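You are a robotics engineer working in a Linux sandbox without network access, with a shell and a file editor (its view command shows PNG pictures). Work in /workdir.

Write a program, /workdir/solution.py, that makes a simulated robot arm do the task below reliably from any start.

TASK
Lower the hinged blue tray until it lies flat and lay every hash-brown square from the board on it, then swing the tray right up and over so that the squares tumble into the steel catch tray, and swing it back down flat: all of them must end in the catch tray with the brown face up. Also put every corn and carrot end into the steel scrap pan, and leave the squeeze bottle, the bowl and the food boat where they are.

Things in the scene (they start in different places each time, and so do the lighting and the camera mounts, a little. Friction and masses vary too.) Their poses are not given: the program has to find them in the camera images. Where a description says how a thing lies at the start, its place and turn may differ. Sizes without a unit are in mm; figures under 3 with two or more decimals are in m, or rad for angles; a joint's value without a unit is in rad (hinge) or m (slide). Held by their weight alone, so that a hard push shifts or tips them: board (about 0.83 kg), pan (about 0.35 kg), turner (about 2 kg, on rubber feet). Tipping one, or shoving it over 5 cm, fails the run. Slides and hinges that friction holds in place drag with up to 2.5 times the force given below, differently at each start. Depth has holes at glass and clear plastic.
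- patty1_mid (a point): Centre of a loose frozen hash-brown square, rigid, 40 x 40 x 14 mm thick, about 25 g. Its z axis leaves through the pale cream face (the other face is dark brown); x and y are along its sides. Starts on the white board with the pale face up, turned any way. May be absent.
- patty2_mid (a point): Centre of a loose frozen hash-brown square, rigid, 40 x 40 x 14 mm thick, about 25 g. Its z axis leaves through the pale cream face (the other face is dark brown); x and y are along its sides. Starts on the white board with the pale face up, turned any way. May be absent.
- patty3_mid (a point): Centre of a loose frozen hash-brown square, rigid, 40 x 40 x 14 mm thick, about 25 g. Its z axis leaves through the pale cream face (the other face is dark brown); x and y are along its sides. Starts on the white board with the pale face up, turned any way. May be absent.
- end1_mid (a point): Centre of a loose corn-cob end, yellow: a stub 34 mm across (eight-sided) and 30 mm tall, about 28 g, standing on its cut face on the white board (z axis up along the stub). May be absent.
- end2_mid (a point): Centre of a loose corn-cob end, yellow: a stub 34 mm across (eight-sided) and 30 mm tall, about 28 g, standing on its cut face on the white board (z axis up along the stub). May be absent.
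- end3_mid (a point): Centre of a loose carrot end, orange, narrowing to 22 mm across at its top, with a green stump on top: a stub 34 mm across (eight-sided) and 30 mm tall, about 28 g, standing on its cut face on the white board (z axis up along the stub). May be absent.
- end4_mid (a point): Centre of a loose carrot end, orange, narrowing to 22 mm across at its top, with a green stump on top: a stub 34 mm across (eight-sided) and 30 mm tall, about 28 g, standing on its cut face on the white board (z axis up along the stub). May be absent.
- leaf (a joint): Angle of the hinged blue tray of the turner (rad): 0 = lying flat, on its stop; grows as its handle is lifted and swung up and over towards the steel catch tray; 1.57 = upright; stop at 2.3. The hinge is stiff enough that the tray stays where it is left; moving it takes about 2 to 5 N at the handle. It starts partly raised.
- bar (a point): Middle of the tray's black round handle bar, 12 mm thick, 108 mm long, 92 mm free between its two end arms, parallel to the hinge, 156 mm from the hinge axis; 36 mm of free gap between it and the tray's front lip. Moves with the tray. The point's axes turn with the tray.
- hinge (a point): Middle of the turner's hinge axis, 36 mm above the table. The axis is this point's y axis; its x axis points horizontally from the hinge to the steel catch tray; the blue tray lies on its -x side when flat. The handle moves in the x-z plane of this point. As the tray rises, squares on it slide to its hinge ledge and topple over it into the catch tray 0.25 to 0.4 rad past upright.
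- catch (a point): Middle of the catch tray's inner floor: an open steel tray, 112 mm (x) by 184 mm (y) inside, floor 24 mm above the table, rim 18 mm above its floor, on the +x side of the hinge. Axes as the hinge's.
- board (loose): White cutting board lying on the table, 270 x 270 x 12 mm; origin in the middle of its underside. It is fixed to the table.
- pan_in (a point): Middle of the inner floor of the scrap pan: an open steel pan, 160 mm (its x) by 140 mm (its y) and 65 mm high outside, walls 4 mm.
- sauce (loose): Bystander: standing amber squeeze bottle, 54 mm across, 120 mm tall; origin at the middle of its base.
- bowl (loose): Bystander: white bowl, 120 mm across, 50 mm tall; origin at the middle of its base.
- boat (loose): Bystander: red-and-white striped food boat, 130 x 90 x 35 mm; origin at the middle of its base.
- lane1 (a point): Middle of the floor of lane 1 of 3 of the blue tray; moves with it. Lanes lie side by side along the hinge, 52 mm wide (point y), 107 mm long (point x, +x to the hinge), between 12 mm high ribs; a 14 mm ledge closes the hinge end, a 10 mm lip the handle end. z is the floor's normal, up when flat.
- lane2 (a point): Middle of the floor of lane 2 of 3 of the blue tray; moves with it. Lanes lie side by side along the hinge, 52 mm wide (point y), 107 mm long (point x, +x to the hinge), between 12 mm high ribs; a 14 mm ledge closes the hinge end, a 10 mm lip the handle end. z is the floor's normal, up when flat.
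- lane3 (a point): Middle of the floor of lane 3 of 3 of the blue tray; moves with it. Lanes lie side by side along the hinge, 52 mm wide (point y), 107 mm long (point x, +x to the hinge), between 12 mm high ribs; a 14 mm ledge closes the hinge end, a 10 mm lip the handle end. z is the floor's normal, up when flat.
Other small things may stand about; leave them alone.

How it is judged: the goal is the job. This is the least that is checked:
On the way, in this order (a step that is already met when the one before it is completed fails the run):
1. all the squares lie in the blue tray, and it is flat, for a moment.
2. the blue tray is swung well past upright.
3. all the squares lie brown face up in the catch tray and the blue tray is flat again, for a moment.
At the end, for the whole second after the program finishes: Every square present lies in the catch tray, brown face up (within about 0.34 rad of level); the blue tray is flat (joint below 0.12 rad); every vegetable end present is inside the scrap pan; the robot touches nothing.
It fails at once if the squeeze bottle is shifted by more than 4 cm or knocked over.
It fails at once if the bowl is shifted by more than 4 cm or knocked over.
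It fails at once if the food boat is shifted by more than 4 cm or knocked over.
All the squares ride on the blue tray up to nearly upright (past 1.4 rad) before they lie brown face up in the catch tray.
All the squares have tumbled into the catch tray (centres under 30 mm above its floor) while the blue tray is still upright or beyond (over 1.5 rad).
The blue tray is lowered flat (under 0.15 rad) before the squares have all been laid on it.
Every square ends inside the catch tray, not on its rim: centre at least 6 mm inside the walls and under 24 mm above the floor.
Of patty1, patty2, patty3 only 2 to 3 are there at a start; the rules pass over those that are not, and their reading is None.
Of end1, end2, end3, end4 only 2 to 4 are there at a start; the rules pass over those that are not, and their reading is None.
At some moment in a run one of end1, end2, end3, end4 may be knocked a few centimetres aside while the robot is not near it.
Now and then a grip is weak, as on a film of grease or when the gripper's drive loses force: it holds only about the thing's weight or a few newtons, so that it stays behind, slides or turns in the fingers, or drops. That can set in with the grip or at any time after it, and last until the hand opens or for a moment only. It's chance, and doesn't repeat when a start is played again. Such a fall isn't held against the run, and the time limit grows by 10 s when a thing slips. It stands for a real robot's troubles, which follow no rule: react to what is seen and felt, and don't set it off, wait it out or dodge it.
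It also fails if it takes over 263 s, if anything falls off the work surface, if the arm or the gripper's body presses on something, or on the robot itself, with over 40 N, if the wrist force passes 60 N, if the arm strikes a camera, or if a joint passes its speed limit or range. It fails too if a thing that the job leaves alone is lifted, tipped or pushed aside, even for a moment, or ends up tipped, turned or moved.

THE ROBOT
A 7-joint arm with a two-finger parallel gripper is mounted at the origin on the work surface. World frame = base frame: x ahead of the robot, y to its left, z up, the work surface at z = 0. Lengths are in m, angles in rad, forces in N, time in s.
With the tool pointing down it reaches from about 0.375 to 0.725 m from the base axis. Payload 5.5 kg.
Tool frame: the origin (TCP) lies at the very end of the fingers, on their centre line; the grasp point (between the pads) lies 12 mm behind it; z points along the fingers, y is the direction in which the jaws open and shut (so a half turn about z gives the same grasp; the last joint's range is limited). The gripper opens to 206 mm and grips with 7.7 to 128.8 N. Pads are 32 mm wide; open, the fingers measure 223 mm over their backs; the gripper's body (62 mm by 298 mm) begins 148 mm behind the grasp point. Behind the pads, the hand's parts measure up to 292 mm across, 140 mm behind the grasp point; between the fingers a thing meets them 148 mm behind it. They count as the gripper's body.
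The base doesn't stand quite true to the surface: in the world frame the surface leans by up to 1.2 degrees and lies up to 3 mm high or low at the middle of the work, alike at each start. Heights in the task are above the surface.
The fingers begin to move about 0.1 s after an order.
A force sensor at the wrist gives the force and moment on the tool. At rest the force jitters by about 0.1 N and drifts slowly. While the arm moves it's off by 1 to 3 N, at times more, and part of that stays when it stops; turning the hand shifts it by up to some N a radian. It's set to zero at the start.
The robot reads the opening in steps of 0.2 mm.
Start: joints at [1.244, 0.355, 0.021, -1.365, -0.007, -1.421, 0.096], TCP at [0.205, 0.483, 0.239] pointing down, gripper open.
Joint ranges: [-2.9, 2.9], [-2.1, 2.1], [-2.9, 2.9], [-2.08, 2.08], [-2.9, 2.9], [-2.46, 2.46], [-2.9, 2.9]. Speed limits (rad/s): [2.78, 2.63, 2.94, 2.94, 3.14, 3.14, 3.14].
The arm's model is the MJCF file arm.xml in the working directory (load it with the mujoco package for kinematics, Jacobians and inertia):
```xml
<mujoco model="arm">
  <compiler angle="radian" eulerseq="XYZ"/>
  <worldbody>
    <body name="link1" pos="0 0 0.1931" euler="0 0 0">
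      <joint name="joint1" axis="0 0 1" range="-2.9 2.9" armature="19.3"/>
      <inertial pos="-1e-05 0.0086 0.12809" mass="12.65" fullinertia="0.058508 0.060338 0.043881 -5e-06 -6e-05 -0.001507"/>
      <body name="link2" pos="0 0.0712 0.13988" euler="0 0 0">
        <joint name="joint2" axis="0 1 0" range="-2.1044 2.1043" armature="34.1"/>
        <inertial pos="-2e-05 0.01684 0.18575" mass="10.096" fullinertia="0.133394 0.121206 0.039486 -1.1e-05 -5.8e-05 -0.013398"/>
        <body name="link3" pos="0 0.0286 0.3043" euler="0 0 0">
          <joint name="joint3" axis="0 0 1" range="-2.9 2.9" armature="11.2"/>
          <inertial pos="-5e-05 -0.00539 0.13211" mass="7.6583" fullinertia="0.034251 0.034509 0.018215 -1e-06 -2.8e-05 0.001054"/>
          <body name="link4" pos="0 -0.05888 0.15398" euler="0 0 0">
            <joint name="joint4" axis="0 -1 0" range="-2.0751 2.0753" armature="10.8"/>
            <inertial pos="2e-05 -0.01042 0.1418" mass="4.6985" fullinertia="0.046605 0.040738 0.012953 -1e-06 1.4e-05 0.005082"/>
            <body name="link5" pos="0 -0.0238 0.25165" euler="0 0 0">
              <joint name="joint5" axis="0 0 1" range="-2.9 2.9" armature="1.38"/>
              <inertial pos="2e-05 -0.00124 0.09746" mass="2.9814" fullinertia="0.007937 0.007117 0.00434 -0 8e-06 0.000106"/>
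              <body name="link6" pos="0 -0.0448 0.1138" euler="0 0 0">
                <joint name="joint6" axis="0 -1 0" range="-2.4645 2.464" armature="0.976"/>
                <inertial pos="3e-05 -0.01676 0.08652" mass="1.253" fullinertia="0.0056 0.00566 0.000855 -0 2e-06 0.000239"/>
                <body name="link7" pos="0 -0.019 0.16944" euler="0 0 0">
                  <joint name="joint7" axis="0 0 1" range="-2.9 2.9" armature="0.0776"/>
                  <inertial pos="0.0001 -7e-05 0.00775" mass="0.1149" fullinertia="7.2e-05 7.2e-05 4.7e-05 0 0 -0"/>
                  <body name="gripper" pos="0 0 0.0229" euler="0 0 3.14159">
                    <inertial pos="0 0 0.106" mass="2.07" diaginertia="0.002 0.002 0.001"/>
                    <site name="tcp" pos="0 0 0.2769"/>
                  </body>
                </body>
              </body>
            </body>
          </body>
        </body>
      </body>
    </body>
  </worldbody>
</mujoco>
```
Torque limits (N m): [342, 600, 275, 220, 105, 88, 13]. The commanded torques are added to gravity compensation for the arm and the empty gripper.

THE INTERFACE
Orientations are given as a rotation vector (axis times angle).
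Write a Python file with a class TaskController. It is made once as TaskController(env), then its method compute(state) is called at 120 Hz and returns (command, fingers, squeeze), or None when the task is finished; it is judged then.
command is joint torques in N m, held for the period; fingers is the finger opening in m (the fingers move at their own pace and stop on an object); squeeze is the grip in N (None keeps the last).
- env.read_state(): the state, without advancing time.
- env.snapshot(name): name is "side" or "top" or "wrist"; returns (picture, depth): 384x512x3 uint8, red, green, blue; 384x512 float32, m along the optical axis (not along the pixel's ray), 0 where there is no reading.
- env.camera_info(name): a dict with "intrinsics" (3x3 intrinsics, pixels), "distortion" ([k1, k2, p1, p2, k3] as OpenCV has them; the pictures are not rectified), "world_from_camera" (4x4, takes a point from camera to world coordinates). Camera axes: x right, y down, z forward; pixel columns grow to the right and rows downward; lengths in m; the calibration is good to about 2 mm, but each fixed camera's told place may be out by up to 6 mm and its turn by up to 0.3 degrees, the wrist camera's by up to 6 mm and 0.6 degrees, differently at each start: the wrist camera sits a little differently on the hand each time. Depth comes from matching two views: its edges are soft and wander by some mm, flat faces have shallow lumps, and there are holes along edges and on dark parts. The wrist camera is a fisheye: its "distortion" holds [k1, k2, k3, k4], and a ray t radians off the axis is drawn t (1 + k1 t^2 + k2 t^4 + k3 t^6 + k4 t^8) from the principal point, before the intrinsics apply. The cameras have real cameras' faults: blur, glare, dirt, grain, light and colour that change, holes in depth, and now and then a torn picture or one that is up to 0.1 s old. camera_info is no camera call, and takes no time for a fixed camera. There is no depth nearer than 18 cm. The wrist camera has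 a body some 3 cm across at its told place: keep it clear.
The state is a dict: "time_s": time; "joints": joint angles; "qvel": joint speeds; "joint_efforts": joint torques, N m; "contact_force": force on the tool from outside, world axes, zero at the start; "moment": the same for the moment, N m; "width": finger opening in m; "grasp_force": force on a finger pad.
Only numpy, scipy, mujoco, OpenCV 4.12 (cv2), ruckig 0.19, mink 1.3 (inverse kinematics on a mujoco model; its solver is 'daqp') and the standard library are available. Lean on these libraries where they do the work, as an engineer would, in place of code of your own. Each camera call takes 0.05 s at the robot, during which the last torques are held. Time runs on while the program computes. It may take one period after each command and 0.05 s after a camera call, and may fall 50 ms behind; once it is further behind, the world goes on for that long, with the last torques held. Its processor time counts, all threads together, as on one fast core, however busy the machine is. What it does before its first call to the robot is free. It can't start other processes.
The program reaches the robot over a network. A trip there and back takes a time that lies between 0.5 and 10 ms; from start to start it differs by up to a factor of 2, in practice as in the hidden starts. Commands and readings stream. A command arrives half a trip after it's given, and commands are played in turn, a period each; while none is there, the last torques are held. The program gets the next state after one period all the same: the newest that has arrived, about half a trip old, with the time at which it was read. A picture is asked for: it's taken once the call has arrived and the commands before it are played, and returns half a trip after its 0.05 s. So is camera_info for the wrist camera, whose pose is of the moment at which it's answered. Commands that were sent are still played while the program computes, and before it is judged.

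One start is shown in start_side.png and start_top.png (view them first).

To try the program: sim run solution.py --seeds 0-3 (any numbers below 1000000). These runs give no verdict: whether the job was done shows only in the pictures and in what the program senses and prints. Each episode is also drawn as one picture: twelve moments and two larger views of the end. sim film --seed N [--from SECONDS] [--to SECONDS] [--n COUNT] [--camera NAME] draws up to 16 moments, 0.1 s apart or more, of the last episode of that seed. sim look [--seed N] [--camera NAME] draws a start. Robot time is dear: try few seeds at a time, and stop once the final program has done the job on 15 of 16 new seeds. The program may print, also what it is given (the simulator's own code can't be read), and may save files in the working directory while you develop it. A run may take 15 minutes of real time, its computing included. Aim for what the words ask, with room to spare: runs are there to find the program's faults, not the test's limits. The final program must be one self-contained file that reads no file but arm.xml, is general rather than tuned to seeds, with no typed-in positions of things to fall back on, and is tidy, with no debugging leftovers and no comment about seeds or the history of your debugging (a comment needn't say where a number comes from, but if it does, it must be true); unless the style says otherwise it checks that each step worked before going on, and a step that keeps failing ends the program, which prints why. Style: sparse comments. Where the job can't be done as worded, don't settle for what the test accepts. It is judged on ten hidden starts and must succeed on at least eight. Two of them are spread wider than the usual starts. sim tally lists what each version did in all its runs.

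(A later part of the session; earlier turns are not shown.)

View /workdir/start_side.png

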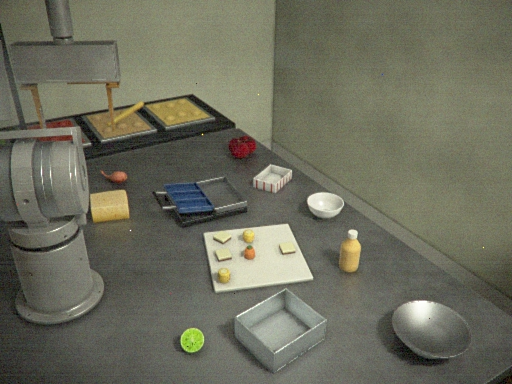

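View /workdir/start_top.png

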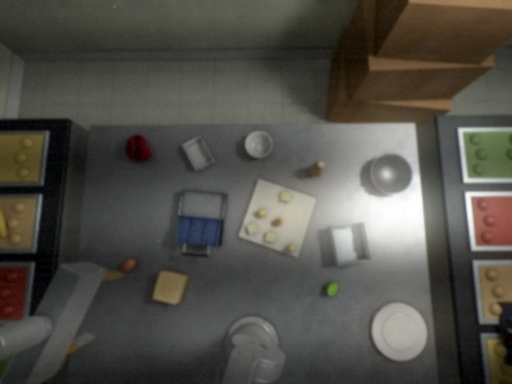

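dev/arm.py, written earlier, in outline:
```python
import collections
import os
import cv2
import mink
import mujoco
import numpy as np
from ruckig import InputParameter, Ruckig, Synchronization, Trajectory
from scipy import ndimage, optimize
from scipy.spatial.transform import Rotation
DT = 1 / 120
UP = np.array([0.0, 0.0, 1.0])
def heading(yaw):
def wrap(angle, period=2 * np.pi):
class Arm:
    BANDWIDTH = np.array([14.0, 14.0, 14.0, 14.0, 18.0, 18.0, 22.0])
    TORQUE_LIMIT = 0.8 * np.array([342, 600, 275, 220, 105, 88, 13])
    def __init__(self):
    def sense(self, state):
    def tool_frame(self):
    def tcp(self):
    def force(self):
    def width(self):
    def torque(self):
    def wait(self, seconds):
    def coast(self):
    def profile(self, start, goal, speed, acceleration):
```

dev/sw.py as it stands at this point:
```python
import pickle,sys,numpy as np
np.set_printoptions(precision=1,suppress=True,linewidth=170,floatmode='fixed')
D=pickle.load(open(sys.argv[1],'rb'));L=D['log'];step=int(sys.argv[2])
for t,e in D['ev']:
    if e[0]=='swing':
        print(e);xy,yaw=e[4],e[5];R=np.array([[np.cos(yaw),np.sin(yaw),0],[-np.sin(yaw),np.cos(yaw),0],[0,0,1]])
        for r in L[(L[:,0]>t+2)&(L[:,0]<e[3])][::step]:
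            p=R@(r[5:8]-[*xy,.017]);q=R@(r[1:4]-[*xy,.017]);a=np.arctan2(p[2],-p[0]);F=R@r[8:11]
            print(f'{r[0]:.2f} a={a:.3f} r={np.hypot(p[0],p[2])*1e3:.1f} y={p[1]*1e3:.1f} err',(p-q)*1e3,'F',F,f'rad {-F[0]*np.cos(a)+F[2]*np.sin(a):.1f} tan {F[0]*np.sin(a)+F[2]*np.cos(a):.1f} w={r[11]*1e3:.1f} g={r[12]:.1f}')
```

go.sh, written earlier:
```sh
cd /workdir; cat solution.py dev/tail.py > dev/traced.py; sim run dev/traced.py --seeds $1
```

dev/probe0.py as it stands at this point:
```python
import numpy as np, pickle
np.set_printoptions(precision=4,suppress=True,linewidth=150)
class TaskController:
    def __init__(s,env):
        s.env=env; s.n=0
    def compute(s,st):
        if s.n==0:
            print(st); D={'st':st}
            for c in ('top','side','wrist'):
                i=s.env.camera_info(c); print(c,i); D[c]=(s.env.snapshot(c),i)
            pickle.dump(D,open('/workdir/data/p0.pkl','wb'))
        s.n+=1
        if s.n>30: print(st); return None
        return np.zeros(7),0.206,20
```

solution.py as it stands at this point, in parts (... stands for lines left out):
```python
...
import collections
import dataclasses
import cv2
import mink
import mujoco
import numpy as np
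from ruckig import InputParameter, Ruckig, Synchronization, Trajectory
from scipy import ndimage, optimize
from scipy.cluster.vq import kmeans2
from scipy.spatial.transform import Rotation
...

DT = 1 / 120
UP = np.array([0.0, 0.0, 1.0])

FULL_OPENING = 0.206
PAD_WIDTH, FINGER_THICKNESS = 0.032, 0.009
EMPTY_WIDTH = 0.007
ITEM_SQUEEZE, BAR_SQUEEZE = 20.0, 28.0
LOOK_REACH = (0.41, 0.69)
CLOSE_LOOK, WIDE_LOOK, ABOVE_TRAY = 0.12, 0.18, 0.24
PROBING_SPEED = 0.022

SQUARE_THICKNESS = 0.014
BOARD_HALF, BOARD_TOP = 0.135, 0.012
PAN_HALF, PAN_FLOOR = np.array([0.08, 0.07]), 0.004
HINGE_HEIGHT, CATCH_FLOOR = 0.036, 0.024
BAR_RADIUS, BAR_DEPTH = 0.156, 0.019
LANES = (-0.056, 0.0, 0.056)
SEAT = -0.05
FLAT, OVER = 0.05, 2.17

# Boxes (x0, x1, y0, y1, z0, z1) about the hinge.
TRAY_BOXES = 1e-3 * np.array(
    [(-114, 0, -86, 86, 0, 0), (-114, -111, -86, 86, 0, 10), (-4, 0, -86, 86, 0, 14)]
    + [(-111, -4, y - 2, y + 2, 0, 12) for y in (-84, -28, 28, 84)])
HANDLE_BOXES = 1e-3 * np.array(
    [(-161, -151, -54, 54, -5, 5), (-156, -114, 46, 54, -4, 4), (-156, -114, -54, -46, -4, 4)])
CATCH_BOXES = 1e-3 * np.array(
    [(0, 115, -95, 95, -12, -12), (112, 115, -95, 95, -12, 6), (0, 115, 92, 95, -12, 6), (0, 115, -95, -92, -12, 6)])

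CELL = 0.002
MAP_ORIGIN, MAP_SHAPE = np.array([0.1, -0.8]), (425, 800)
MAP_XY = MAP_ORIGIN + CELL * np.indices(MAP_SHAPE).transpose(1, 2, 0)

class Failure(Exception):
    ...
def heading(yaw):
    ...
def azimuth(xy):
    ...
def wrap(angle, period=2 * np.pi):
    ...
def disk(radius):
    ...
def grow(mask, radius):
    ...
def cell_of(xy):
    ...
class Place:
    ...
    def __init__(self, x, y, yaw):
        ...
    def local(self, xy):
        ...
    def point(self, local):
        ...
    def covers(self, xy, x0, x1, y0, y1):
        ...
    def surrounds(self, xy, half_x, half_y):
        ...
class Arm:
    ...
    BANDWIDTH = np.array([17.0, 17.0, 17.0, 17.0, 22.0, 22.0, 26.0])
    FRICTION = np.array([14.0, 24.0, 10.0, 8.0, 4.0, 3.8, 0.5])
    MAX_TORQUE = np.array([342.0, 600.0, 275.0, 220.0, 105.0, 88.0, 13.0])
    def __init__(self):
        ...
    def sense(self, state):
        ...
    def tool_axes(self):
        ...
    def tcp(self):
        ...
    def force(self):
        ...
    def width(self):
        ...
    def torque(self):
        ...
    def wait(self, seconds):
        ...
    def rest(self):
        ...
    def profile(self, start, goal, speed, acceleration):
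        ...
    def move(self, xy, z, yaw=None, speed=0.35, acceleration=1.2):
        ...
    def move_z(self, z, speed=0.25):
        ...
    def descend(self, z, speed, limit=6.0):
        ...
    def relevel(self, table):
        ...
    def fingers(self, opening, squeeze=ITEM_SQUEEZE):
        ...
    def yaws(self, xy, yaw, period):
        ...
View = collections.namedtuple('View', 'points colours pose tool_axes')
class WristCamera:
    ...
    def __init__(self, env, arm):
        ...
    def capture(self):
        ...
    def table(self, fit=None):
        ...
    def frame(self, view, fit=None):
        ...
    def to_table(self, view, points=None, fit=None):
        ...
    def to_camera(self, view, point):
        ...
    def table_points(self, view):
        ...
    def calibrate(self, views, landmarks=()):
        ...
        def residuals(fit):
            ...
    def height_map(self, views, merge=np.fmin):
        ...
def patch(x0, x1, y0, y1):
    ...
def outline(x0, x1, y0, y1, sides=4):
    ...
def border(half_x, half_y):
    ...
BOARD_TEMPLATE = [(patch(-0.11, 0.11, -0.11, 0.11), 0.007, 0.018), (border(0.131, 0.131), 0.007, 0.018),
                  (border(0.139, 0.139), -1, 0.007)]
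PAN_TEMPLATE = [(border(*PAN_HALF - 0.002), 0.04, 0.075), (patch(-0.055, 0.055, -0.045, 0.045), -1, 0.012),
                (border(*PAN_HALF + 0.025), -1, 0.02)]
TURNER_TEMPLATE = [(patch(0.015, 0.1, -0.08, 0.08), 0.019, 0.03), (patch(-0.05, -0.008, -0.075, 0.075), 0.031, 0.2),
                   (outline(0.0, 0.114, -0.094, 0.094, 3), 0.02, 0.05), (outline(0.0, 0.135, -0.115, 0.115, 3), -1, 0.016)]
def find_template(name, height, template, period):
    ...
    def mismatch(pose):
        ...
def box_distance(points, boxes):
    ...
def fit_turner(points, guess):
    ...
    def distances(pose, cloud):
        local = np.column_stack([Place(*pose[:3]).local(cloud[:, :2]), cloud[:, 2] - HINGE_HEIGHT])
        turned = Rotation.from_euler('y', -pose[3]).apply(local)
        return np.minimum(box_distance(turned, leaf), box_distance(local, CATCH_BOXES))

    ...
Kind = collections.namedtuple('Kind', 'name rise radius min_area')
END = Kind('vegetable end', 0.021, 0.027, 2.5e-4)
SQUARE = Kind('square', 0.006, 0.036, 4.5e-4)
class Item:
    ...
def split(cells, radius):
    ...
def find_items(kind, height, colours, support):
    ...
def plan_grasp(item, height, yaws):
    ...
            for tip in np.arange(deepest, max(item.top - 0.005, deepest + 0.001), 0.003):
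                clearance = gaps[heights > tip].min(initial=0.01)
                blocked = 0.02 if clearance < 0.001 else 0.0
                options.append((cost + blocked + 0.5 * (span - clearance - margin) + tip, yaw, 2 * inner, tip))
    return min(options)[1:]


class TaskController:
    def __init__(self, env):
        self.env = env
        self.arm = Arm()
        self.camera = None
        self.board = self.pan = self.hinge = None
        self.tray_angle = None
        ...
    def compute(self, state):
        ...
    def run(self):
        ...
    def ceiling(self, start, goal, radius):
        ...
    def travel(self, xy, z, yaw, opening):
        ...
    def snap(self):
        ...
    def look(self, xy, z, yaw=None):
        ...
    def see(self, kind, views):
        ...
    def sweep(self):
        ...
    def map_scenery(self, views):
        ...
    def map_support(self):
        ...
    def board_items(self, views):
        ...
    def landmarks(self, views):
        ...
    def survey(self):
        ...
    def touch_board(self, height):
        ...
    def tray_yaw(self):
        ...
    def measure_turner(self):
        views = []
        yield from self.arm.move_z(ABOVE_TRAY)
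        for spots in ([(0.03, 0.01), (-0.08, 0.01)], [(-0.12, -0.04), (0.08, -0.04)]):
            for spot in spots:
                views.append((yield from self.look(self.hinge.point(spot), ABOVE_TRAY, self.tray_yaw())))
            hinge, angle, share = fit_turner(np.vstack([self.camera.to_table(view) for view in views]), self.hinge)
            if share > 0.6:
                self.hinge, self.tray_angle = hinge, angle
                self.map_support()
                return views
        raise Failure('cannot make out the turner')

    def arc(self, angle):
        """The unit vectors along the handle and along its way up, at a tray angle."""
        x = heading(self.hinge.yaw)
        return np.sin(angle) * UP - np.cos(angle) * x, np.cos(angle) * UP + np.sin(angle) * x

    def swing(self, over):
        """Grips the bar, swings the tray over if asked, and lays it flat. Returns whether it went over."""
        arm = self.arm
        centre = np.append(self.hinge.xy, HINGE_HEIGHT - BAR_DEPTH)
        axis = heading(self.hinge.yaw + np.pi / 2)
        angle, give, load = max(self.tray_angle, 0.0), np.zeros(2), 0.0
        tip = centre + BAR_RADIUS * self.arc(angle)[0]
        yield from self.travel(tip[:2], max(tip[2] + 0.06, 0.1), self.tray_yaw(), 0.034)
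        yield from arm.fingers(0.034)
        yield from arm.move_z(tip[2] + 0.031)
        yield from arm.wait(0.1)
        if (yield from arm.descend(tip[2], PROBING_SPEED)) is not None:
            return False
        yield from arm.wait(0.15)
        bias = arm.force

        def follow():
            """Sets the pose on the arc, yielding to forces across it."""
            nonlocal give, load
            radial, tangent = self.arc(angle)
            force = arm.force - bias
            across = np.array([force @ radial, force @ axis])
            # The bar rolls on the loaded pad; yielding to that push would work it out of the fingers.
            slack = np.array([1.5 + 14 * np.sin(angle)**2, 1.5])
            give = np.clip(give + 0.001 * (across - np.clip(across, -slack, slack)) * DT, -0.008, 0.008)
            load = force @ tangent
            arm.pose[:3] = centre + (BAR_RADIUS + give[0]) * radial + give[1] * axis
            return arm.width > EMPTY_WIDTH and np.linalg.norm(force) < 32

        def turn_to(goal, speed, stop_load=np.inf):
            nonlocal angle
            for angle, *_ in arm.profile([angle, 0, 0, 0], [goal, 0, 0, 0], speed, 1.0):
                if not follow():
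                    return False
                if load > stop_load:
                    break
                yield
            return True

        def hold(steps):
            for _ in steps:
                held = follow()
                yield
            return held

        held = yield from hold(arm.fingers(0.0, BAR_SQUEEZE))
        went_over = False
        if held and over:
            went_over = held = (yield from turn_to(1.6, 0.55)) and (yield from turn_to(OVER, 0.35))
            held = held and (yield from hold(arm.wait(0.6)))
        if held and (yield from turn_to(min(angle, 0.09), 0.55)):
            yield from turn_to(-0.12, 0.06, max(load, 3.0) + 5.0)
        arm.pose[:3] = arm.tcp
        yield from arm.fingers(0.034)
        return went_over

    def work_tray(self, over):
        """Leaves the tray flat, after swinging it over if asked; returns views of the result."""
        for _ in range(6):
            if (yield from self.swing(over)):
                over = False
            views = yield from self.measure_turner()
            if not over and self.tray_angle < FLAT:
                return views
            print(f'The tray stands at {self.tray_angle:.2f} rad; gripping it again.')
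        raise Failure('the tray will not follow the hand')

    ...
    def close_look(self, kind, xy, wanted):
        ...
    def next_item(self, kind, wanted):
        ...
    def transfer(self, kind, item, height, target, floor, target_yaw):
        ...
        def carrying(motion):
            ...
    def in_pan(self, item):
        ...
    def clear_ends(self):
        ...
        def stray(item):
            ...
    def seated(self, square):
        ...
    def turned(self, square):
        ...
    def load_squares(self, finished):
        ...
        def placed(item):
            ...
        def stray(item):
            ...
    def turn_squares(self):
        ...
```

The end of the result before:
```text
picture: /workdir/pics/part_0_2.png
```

```bash
cd /workdir; cat > dev/rep.py <<'E'
import sys,glob,pickle,time;sys.path.insert(0,'/workdir')
from solution import *
np.set_printoptions(precision=4,suppress=True,linewidth=170)
INFO=pickle.load(open('/workdir/data/p0.pkl','rb'))['wrist'][1]
class Env:
    def camera_info(s,n): return dict(INFO,world_from_camera=s.cur[3])
    def snapshot(s,n):
        s.i=(s.i+1)%3; return cv2.imdecode(s.cur[1],1),(cv2.imdecode(s.cur[2][s.i],-1)/5000).astype(np.float32)
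def load(f):
    D=pickle.load(open(glob.glob(f)[0],'rb'));env=Env();env.i=0;c=TaskController(env);V=[]
    for v in D['views']:
        env.cur=v;c.arm.data.site_xpos[0]=v[5];c.arm.data.site_xmat[0]=v[4].ravel()
        if c.camera is None: c.camera=WristCamera(env,c.arm)
        V.append((round(v[0],1),c.camera.capture()))
    c.camera.fit=D['fit'];c.camera.lift=D['lift'];c.map_scenery([v for t,v in V[:9]])
    c.hinge=Place(*D['hinge']);c.tray_angle=0;c.map_support();c.pale=D['pale']
    return D,c,dict(V)
col=lambda h,m=.1:cv2.applyColorMap(np.clip((np.nan_to_num(h,nan=-1)+.01)/m*255,0,255).astype(np.uint8),cv2.COLORMAP_TURBO)
E
python - <<'E'
import sys;sys.path.insert(0,'dev')
from rep import *
D,c,V=load('data/r_15007*')
P=np.vstack([c.camera.to_table(V[t]) for t in (107.7,108.8,109.8,111.1)])
P=np.c_[c.hinge.local(P[:,:2]),P[:,2]]*1000
im=np.full((1000,1800,3),255,np.uint8)
k=(abs(P[:,1])<40)&(abs(P[:,0])<170)&(P[:,2]>-5)&(P[:,2]<220);im[(950-P[k,2]*4).astype(int),(600+P[k,0]*3).astype(int)]=0
k=(P[:,0]<-60)&(P[:,0]>-90)&(abs(P[:,1])<110)&(P[:,2]>-5)&(P[:,2]<220);im[(950-P[k,2]*4).astype(int),(1450+P[k,1]*3).astype(int)]=0
for x in range(-160,130,20): cv2.putText(im,str(x),(590+3*x,990),0,.4,(0,0,255));cv2.line(im,(600+3*x,955),(600+3*x,975),(0,0,255))
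for x in range(-100,101,20): cv2.putText(im,str(x),(1440+3*x,990),0,.4,(0,0,255));cv2.line(im,(1450+3*x,955),(1450+3*x,975),(0,0,255))
for z in range(0,210,10): cv2.putText(im,str(z),(0,950-4*z),0,.4,(0,0,255));cv2.line(im,(30,950-4*z),(1799,950-4*z),(230,200,200))
cv2.imwrite('m1.png',im)
E
```

View /workdir/m1.png

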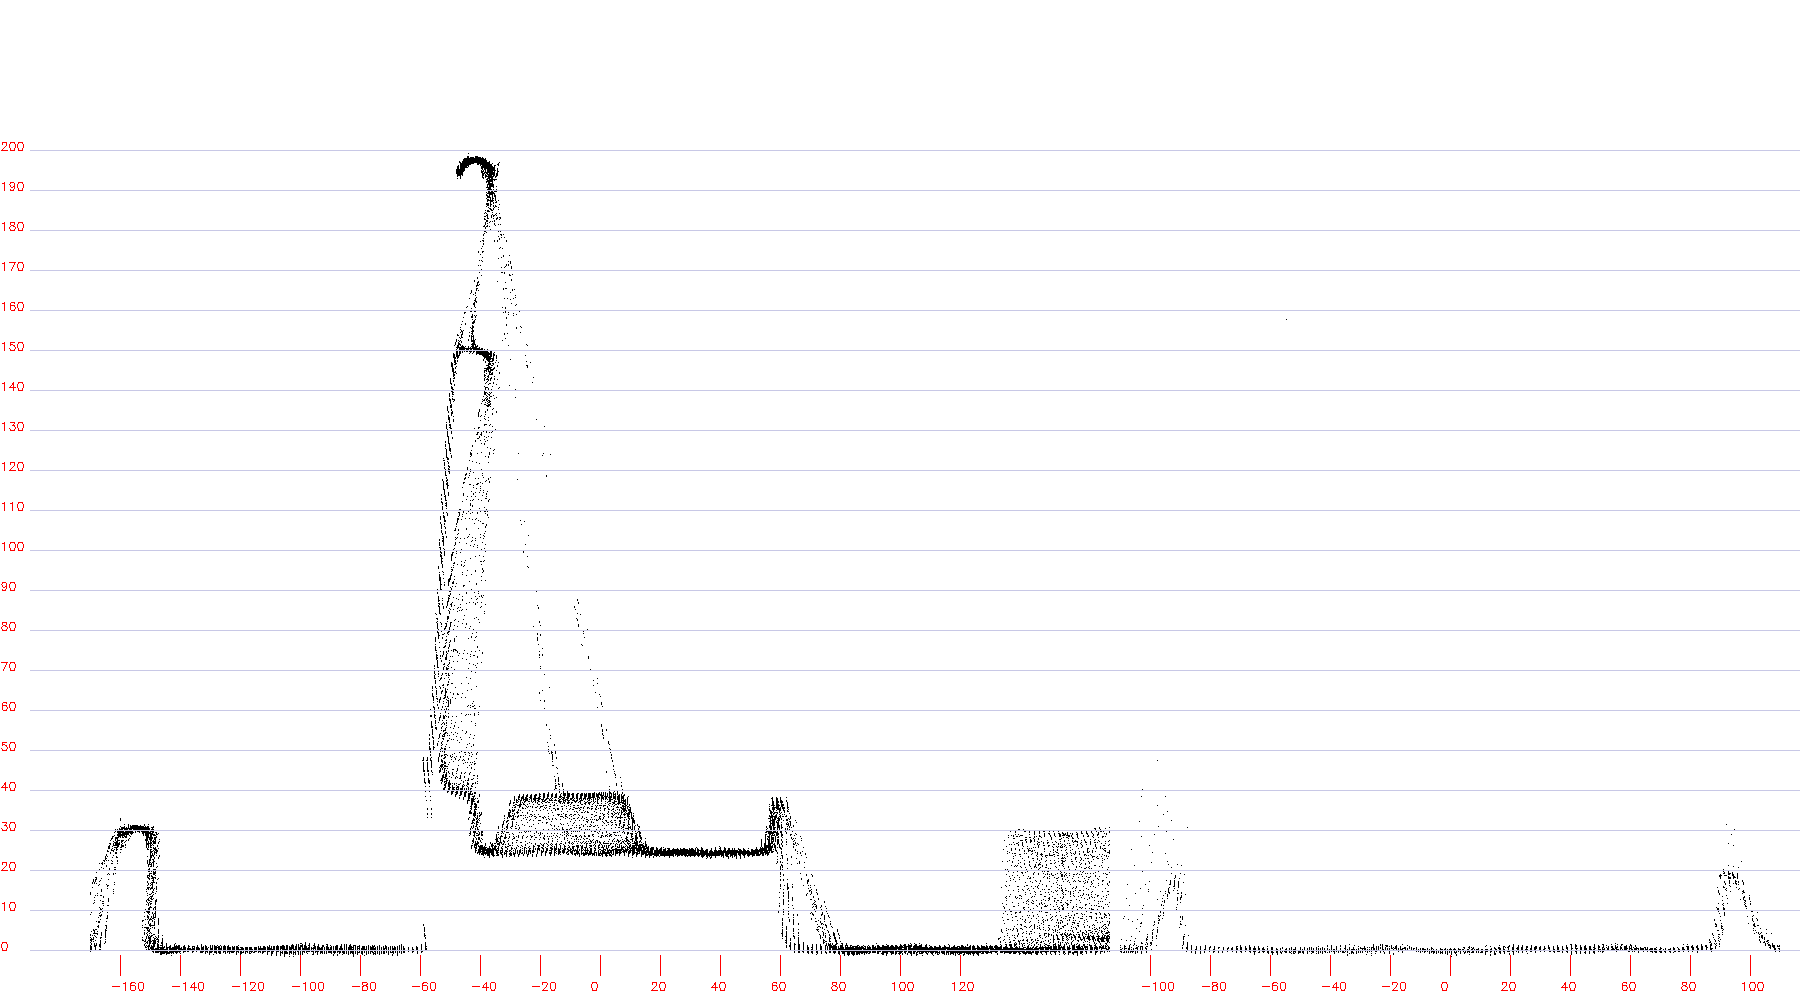

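```bash
cd /workdir; cat > dev/ed.py <<'E'
class Ed:
    def __init__(s,f='/workdir/solution.py'): s.f=f; s.s=open(f).read()
    def R(s,a,b):
        assert s.s.count(a)>=1,a
        s.s=s.s.replace(a,b)
    def block(s,start,end,new):
        i=s.s.index(start);j=s.s.index(end,i);s.s=s.s[:i]+new+s.s[j:]
    def save(s): open(s.f,'w').write(s.s)
E
python - <<'E'
import sys;sys.path.insert(0,'dev')
from ed import Ed
e=Ed();R=e.R;block=e.block
R("ITEM_SQUEEZE, BAR_SQUEEZE = 20.0, 28.0","ITEM_SQUEEZE = 20.0")
block("CATCH_BOXES = ","CELL =","""BASE_BOXES = 1e-3 * np.array(
    [(0, 115, -95, 95, -12, -12), (112, 115, -95, 95, -12, 6), (0, 115, 92, 95, -12, 6), (0, 115, -95, -92, -12, 6),
     (-107, -95, -95, 95, -36, -6)])

""")
R("CATCH_BOXES","BASE_BOXES")
block("    def arc(self","    def work_tray",'''    def swing(self, over):
        """Takes the bar, swings the tray over if asked, and lays it flat. Returns whether it went over."""
        arm = self.arm
        handle = Handle(arm, self.hinge, max(self.tray_angle, 0.0))
        tip = handle.fingertip()
        yield from self.travel(tip[:2], max(tip[2] + 0.06, 0.1), self.tray_yaw(), 0.034)
        yield from arm.fingers(0.034)
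        yield from arm.move_z(tip[2] + 0.031)
        yield from arm.wait(0.1)
        if (yield from arm.descend(tip[2], PROBING_SPEED)) is not None:
            return False
        held, went_over = (yield from handle.grip()), False
        if held and over:
            went_over = (yield from handle.turn(1.6, 0.5)) and (yield from handle.turn(OVER, 0.35))
            yield from handle.release()
            held = went_over and (yield from handle.grip())
        if held and (yield from handle.turn(min(handle.angle, 0.08), 0.5)):
            yield from handle.turn(-0.12, 0.06, stop_load=max(handle.load, 3.0) + 5.0)
        yield from handle.release()
        return went_over

''')
R("class TaskController:",'''class Handle:
    """Leads the tray's bar along its arc, with the hand upright and the bar turning between the pads."""

    def __init__(self, arm, hinge, angle):
        self.arm, self.hinge, self.angle = arm, hinge, angle
        self.give = np.zeros(2)  # away from the hinge, along the hinge
        self.bias, self.load = None, 0.0

    def directions(self):
        """Away from the hinge, along the hinge, and the way up the arc."""
        x, sin, cos = heading(self.hinge.yaw), np.sin(self.angle), np.cos(self.angle)
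        return np.array([sin * UP - cos * x, np.cross(UP, x), cos * UP + sin * x])

    def fingertip(self):
        return np.append(self.hinge.xy, HINGE_HEIGHT - BAR_DEPTH) + (self.give + [BAR_RADIUS, 0]) @ self.directions()[:2]

    def follow(self):
        """Yields to forces across the arc; returns False if the bar is lost or binds."""
        arm = self.arm
        force = self.directions() @ (arm.force - self.bias)
        steep = np.sin(self.angle)**2
        # The bar tends to roll along a pad. A light grip lets it skid, and its push upwards is partly resisted.
        arm.squeeze = np.interp(self.angle, [0.3, 0.9], [20.0, 8.0])
        excess = force[:2] - np.clip(force[:2], -1.5, [1.5 + 5 * steep, 1.5])
        self.give = np.clip(self.give + 0.001 * excess * DT, -0.008, 0.008)
        self.load = force[2]
        arm.pose[:3] = self.fingertip()
        return arm.width > EMPTY_WIDTH and np.linalg.norm(force) < 28 and force[0] * steep > -10

    def grip(self):
        yield from self.arm.wait(0.15)
        self.bias = self.arm.force
        for _ in self.arm.fingers(0.0):
            self.follow()
            yield
        return self.follow()

    def turn(self, goal, speed, stop_load=np.inf):
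        for self.angle, *_ in self.arm.profile([self.angle, 0, 0, 0], [goal, 0, 0, 0], speed, 1.0):
            if not self.follow():
                return False
            if self.load > stop_load:
                break
            yield
        return True

    def release(self):
        """Opens the fingers and centres them on the bar."""
        self.arm.pose[:3] = self.arm.tcp
        yield from self.arm.fingers(0.03)
        self.give[:] = 0
        tip = self.fingertip()
        yield from self.arm.move(tip[:2], tip[2], speed=0.03)


class TaskController:''')
R("""            hinge, angle, share = fit_turner(np.vstack([self.camera.to_table(view) for view in views]), self.hinge)
""","""            guess = self.hinge
            if len(views) > 2:
                guess = find_template('turner', self.camera.height_map(views)[0], TURNER_TEMPLATE, 2 * np.pi)
            hinge, angle, share = fit_turner(np.vstack([self.camera.to_table(view) for view in views]), guess)
""")
e.save()
E
python - <<'E'
import sys;sys.path.insert(0,'dev')
from rep import *
D,c,V=load('data/r_15007*')
vs=[V[t] for t in (107.7,108.8,109.8,111.1)]
g=find_template('turner', c.camera.height_map(vs)[0], TURNER_TEMPLATE, 2 * np.pi);print(g.xy,g.yaw)
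r=fit_turner(np.vstack([c.camera.to_table(v) for v in vs]),g);print(r[0].xy,r[0].yaw,r[1:])
E
bash dev/go.sh 3; f=$(ls -t data/r_*|head -1); python dev/sw.py $f 24 | tail -n +26
```

```text
[0.4959 0.3217] 0.009531946645343334
[0.45   0.3218] 0.012108470170039609 (np.float64(1.6486699159176557), np.float64(0.79725))
seed 3: ran (128.67 s, 3.17 s of it while the program computed)
  peaks (forces smoothed over 0.04 s; joint_speed as a share of its limit): {'wrist_N': 14.45, 'joint_speed': 0.56}
  printed:
    [  15.0] Found 3 squares and 2 vegetable ends.
    [  22.2] fit [ 0.0036  0.0045  0.0023 -0.0007  0.0004 -0.0178 -0.0023  0.0029] lift -0.0026 board [ 0.6014 -0.0161] pan [ 0.4093 -0.3815]
    [  25.9] turner [0.5047 0.3216] 6.2865 0.348 0.96
    [  36.9] turner [0.5044 0.321 ] 6.2832 0.004 0.97
    [  78.4] Lost hold of a square; looking for it.
    [ 121.5] turner [0.5032 0.3217] 6.2878 0.004 0.85
    [ 126.2] Done: the squares are turned and the ends are in the pan.
    /workdir/data/r_15553_23126.pkl
seed 3 drawn, picture: /workdir/pics/film_6_3.png
1 run
32.68 a=0.017 r=156.2 y=0.4 err [-0.1 -0.0  0.1] F [ 1.7 -1.4  3.9] rad -1.6 tan 4.0 w=11.5 g=20.0
32.88 a=0.005 r=156.2 y=0.4 err [-0.1 -0.0  0.1] F [ 0.1 -0.8  2.9] rad -0.1 tan 2.9 w=11.5 g=20.0
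33.08 a=-0.002 r=156.2 y=0.4 err [ 0.0 -0.0  0.0] F [ 0.9 -0.2  8.0] rad -0.9 tan 8.0 w=11.5 g=20.0
33.28 a=-0.002 r=156.2 y=0.4 err [-0.0 -0.0  0.0] F [0.0 0.1 0.1] rad -0.0 tan 0.1 w=28.9 g=0.0
('swing', True, True, 118.0167, array([0.5, 0.3]), np.float64(6.2831577374582785))
103.09 a=0.160 r=158.6 y=0.5 err [-0.5  0.5  0.2] F [-0.1 -0.1  0.3] rad 0.1 tan 0.3 w=34.0 g=0.0
103.29 a=0.133 r=157.9 y=0.4 err [-0.5  0.4  0.2] F [-0.1  0.4  0.1] rad 0.2 tan 0.1 w=34.0 g=0.0
103.49 a=0.106 r=157.4 y=0.4 err [-0.5  0.4  0.3] F [-0.0 -0.1  0.0] rad 0.0 tan 0.0 w=34.0 g=0.0
103.69 a=0.078 r=156.9 y=0.4 err [-0.5  0.4  0.3] F [-0.1  0.2 -0.4] rad 0.1 tan -0.4 w=34.0 g=0.0
103.89 a=0.050 r=156.8 y=0.5 err [-0.6  0.5  0.3] F [-0.5  0.3 -0.4] rad 0.4 tan -0.5 w=34.0 g=0.0
104.09 a=0.022 r=156.6 y=0.5 err [-0.6  0.5  0.3] F [0.1 0.1 0.5] rad -0.1 tan 0.5 w=34.0 g=0.0
104.29 a=0.004 r=156.6 y=0.6 err [-0.6  0.6  0.0] F [0.2 0.2 0.0] rad -0.2 tan 0.0 w=34.0 g=0.0
104.49 a=0.004 r=156.6 y=0.6 err [-0.6  0.6  0.1] F [0.1 0.2 0.1] rad -0.1 tan 0.1 w=34.0 g=0.0
104.69 a=0.004 r=156.3 y=0.5 err [-0.3  0.5  0.1] F [ 1.0  0.7 -0.4] rad -1.0 tan -0.4 w=11.5 g=20.0
104.89 a=0.004 r=156.2 y=0.5 err [-0.2  0.3 -0.0] F [ 0.4  2.5 -0.1] rad -0.4 tan -0.1 w=11.5 g=20.0
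105.09 a=0.017 r=156.2 y=0.5 err [-0.2  0.2 -1.9] F [-2.0  1.8 -6.6] rad 1.8 tan -6.6 w=11.5 g=20.0
105.29 a=0.080 r=156.3 y=0.4 err [-0.4  0.0 -2.0] F [-3.1  2.5 -7.3] rad 2.5 tan -7.5 w=11.5 g=20.0
105.49 a=0.177 r=156.2 y=0.1 err [-0.3 -0.5 -1.8] F [-5.0  3.1 -5.9] rad 3.9 tan -6.7 w=11.6 g=20.0
105.69 a=0.279 r=156.4 y=0.0 err [-0.3 -0.8 -1.5] F [-5.7  1.9 -4.3] rad 4.3 tan -5.7 w=11.5 g=20.0
105.89 a=0.381 r=156.7 y=0.0 err [-0.4 -0.8 -1.3] F [-6.5  1.9 -4.8] rad 4.3 tan -6.9 w=11.6 g=18.3
106.09 a=0.481 r=157.1 y=0.0 err [-0.5 -0.8 -1.2] F [-7.6  0.6 -2.7] rad 5.5 tan -5.9 w=11.6 g=16.3
106.29 a=0.581 r=157.8 y=0.1 err [-0.7 -0.8 -1.1] F [-7.4 -0.4 -2.6] rad 4.7 tan -6.3 w=11.6 g=14.3
106.49 a=0.680 r=158.3 y=0.2 err [-0.9 -0.7 -1.1] F [-9.1 -0.7 -1.6] rad 6.0 tan -6.9 w=11.6 g=12.3
106.69 a=0.785 r=159.1 y=0.3 err [-0.7 -0.5 -0.2] F [-8.7 -1.4 -0.1] rad 6.1 tan -6.2 w=11.6 g=10.3
106.89 a=0.883 r=159.9 y=0.3 err [-1.1 -0.5 -0.3] F [-9.9 -1.2  4.6] rad 9.8 tan -4.8 w=11.8 g=8.3
107.09 a=0.982 r=160.7 y=0.4 err [-1.1 -0.4 -0.4] F [-10.4  -1.6   5.6] rad 10.4 tan -5.5 w=11.8 g=8.0
107.29 a=1.083 r=161.6 y=0.5 err [-0.9 -0.2 -0.3] F [-9.8 -0.9  6.9] rad 10.7 tan -5.4 w=11.8 g=8.0
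107.49 a=1.184 r=162.5 y=0.6 err [-0.9 -0.1 -0.3] F [-7.9 -0.9  7.5] rad 10.0 tan -4.5 w=11.8 g=8.0
107.69 a=1.284 r=163.4 y=0.7 err [-0.8  0.0 -0.2] F [-7.0 -1.2  8.6] rad 10.2 tan -4.2 w=11.8 g=8.0
107.89 a=1.386 r=163.9 y=0.8 err [-0.6  0.2 -0.1] F [-6.6 -1.7  7.2] rad 8.3 tan -5.1 w=11.8 g=8.0
108.09 a=1.485 r=164.0 y=0.9 err [-0.5  0.3  0.0] F [-4.2  0.7  5.7] rad 6.0 tan -3.7 w=11.8 g=8.0
108.29 a=1.562 r=164.0 y=0.9 err [-0.1  0.2  0.1] F [-3.6  1.9  4.4] rad 4.5 tan -3.6 w=11.8 g=8.0
108.49 a=1.598 r=163.9 y=0.9 err [0.2 0.2 0.0] F [-3.3  0.7  4.4] rad 4.3 tan -3.4 w=11.8 g=8.0
108.69 a=1.602 r=164.0 y=1.0 err [0.2 0.5 0.0] F [-3.5 -2.5  2.6] rad 2.4 tan -3.6 w=11.8 g=8.0
108.89 a=1.617 r=163.9 y=0.8 err [-0.4  0.2  0.0] F [-4.5  3.1  4.2] rad 4.0 tan -4.7 w=11.8 g=8.0
109.09 a=1.672 r=163.9 y=0.7 err [-0.9  0.0  0.1] F [-3.0  1.7  4.4] rad 4.1 tan -3.4 w=11.8 g=8.0
109.29 a=1.741 r=163.9 y=0.7 err [-1.1 -0.0  0.2] F [-2.7  0.6  3.3] rad 2.8 tan -3.2 w=11.8 g=8.0
109.49 a=1.811 r=163.9 y=0.7 err [-1.0 -0.0  0.2] F [-2.0  0.3  3.2] rad 2.7 tan -2.7 w=11.8 g=8.0
109.69 a=1.881 r=163.8 y=0.8 err [-1.1  0.1  0.3] F [-3.3  1.2  3.9] rad 2.7 tan -4.3 w=11.8 g=8.0
109.89 a=1.951 r=163.9 y=0.9 err [-1.0  0.1  0.3] F [-2.8 -0.0  3.2] rad 1.9 tan -3.8 w=11.8 g=8.0
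110.09 a=2.021 r=163.9 y=0.9 err [-0.9  0.2  0.4] F [-2.1  0.0  3.2] rad 2.0 tan -3.3 w=11.8 g=8.0
110.29 a=2.091 r=163.9 y=1.0 err [-0.9  0.2  0.5] F [-2.7  0.0  2.4] rad 0.8 tan -3.5 w=11.8 g=8.0
110.49 a=2.150 r=163.8 y=1.0 err [-0.5  0.3  0.2] F [-1.7 -0.1  2.4] rad 1.1 tan -2.8 w=11.8 g=8.0
110.69 a=2.170 r=163.8 y=1.2 err [-0.1  0.6 -0.1] F [-2.2 -3.4  1.8] rad 0.2 tan -2.8 w=11.8 g=8.0
110.89 a=2.171 r=163.8 y=1.2 err [ 0.1  0.0 -0.1] F [ 0.0 -0.1  0.1] rad 0.1 tan -0.0 w=15.7 g=0.0
111.09 a=2.170 r=163.5 y=1.0 err [ 0.1 -0.1  0.2] F [0.7 0.5 1.8] rad 1.9 tan -0.4 w=29.7 g=0.0
111.29 a=2.170 r=156.5 y=-1.0 err [ 0.1 -1.1 -0.0] F [ 0.4 -0.1 -0.6] rad -0.3 tan 0.6 w=30.0 g=0.0
111.49 a=2.172 r=155.6 y=-1.0 err [-0.0 -1.0 -0.5] F [ 0.0  0.3 -0.1] rad -0.0 tan 0.1 w=30.0 g=0.0
111.69 a=2.172 r=155.8 y=-0.7 err [ 0.1 -0.7 -0.3] F [ 8.6 -0.1  6.9] rad 10.6 tan 3.2 w=19.7 g=7.1
111.89 a=2.175 r=157.1 y=-0.0 err [ 0.9  0.1 -0.1] F [ 1.0 -0.1  3.5] rad 3.4 tan -1.2 w=11.8 g=8.0
112.09 a=2.161 r=157.1 y=0.0 err [0.7 0.1 0.1] F [ 7.3 -2.2  2.0] rad 5.7 tan 4.9 w=11.8 g=8.0
112.29 a=2.114 r=157.5 y=0.1 err [ 1.4  0.4 -0.1] F [ 7.1 -4.2  3.0] rad 6.3 tan 4.5 w=11.8 g=8.0
112.49 a=2.032 r=158.0 y=-0.0 err [ 2.4  0.7 -0.3] F [ 8.3 -2.6  7.2] rad 10.1 tan 4.3 w=11.8 g=8.0
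112.69 a=1.931 r=158.8 y=-0.2 err [ 2.2  0.6 -0.2] F [ 8.4 -0.5  8.5] rad 11.0 tan 4.9 w=11.8 g=8.0
112.89 a=1.828 r=159.3 y=-0.4 err [ 1.7  0.4 -0.1] F [6.0 1.0 7.0] rad 8.3 tan 4.0 w=11.8 g=8.0
113.09 a=1.726 r=159.1 y=-0.7 err [ 1.2  0.0 -0.2] F [5.5 2.5 6.3] rad 7.1 tan 4.4 w=11.8 g=8.0
113.29 a=1.624 r=159.1 y=-0.9 err [ 1.0 -0.3 -0.2] F [4.6 1.6 4.7] rad 4.9 tan 4.4 w=11.8 g=8.0
113.49 a=1.524 r=159.1 y=-1.1 err [ 1.0 -0.5 -0.0] F [ 3.3 -0.1  4.6] rad 4.5 tan 3.5 w=11.8 g=8.0
113.69 a=1.424 r=159.2 y=-1.2 err [ 1.0 -0.5  0.1] F [ 4.1 -1.0  2.5] rad 1.8 tan 4.5 w=11.8 g=8.0
113.89 a=1.325 r=159.2 y=-1.2 err [ 1.1 -0.5  0.2] F [ 2.9 -1.0  3.2] rad 2.4 tan 3.5 w=11.8 g=8.0
114.09 a=1.225 r=159.2 y=-1.2 err [ 1.1 -0.5  0.4] F [ 3.7 -1.0  2.7] rad 1.3 tan 4.4 w=11.8 g=8.0
114.29 a=1.126 r=159.2 y=-1.1 err [ 1.1 -0.5  0.6] F [ 2.1 -1.8  1.7] rad 0.6 tan 2.6 w=11.8 g=8.0
114.49 a=1.027 r=159.2 y=-1.1 err [ 1.2 -0.4  0.7] F [ 2.7 -1.6  2.6] rad 0.8 tan 3.7 w=11.8 g=8.0
114.69 a=0.927 r=159.2 y=-1.0 err [ 1.2 -0.3  0.8] F [ 0.9 -0.9  3.1] rad 1.9 tan 2.6 w=11.8 g=8.0
114.89 a=0.827 r=159.1 y=-1.0 err [ 1.1 -0.3  0.9] F [ 1.9 -1.1  2.8] rad 0.8 tan 3.2 w=11.8 g=9.6
115.09 a=0.727 r=159.1 y=-0.9 err [ 1.0 -0.2  1.0] F [ 2.7 -0.6  1.6] rad -0.9 tan 3.0 w=11.6 g=11.6
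115.29 a=0.626 r=159.0 y=-0.9 err [ 0.8 -0.2  0.9] F [ 2.7 -0.6  2.7] rad -0.7 tan 3.8 w=11.6 g=13.6
115.49 a=0.530 r=159.2 y=-0.9 err [ 0.9 -0.0  1.8] F [ 4.3 -2.2  2.7] rad -2.4 tan 4.5 w=11.6 g=15.5
115.69 a=0.429 r=159.1 y=-1.0 err [0.6 0.0 1.7] F [ 3.1 -2.6  2.3] rad -1.9 tan 3.4 w=11.6 g=17.6
115.89 a=0.328 r=159.0 y=-1.0 err [0.4 0.2 1.5] F [ 4.6 -2.5  2.8] rad -3.4 tan 4.1 w=11.6 g=19.6
116.09 a=0.227 r=158.7 y=-1.0 err [0.2 0.3 1.4] F [ 3.5 -1.8  3.1] rad -2.7 tan 3.8 w=11.6 g=20.0
116.29 a=0.139 r=158.3 y=-1.1 err [0.0 0.3 0.9] F [ 3.3 -1.1  2.6] rad -2.9 tan 3.0 w=11.6 g=20.0
116.49 a=0.090 r=158.0 y=-1.1 err [0.0 0.3 0.3] F [2.9 0.5 2.4] rad -2.7 tan 2.7 w=11.6 g=20.0
116.69 a=0.081 r=157.9 y=-1.1 err [0.0 0.3 0.2] F [2.3 0.6 2.9] rad -2.1 tan 3.0 w=11.6 g=20.0
116.89 a=0.074 r=157.9 y=-1.1 err [-0.0  0.3  0.2] F [ 3.0 -0.3  3.4] rad -2.8 tan 3.6 w=11.6 g=20.0
117.09 a=0.061 r=157.8 y=-1.1 err [-0.2  0.3  0.1] F [ 3.2 -0.2  3.0] rad -3.0 tan 3.1 w=11.6 g=20.0
117.29 a=0.049 r=157.7 y=-1.1 err [-0.2  0.3  0.1] F [1.6 1.7 2.9] rad -1.5 tan 3.0 w=11.6 g=20.0
117.49 a=0.038 r=157.6 y=-1.1 err [-0.1  0.3  0.1] F [1.7 2.1 3.3] rad -1.6 tan 3.3 w=11.6 g=20.0
117.69 a=0.034 r=157.7 y=-1.0 err [-0.1  0.1  0.0] F [0.2 0.3 0.3] rad -0.2 tan 0.3 w=15.7 g=0.0
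117.89 a=0.034 r=157.6 y=-0.9 err [-0.5 -0.1 -0.1] F [-1.1 -0.8  0.4] rad 1.1 tan 0.4 w=29.7 g=0.0
```

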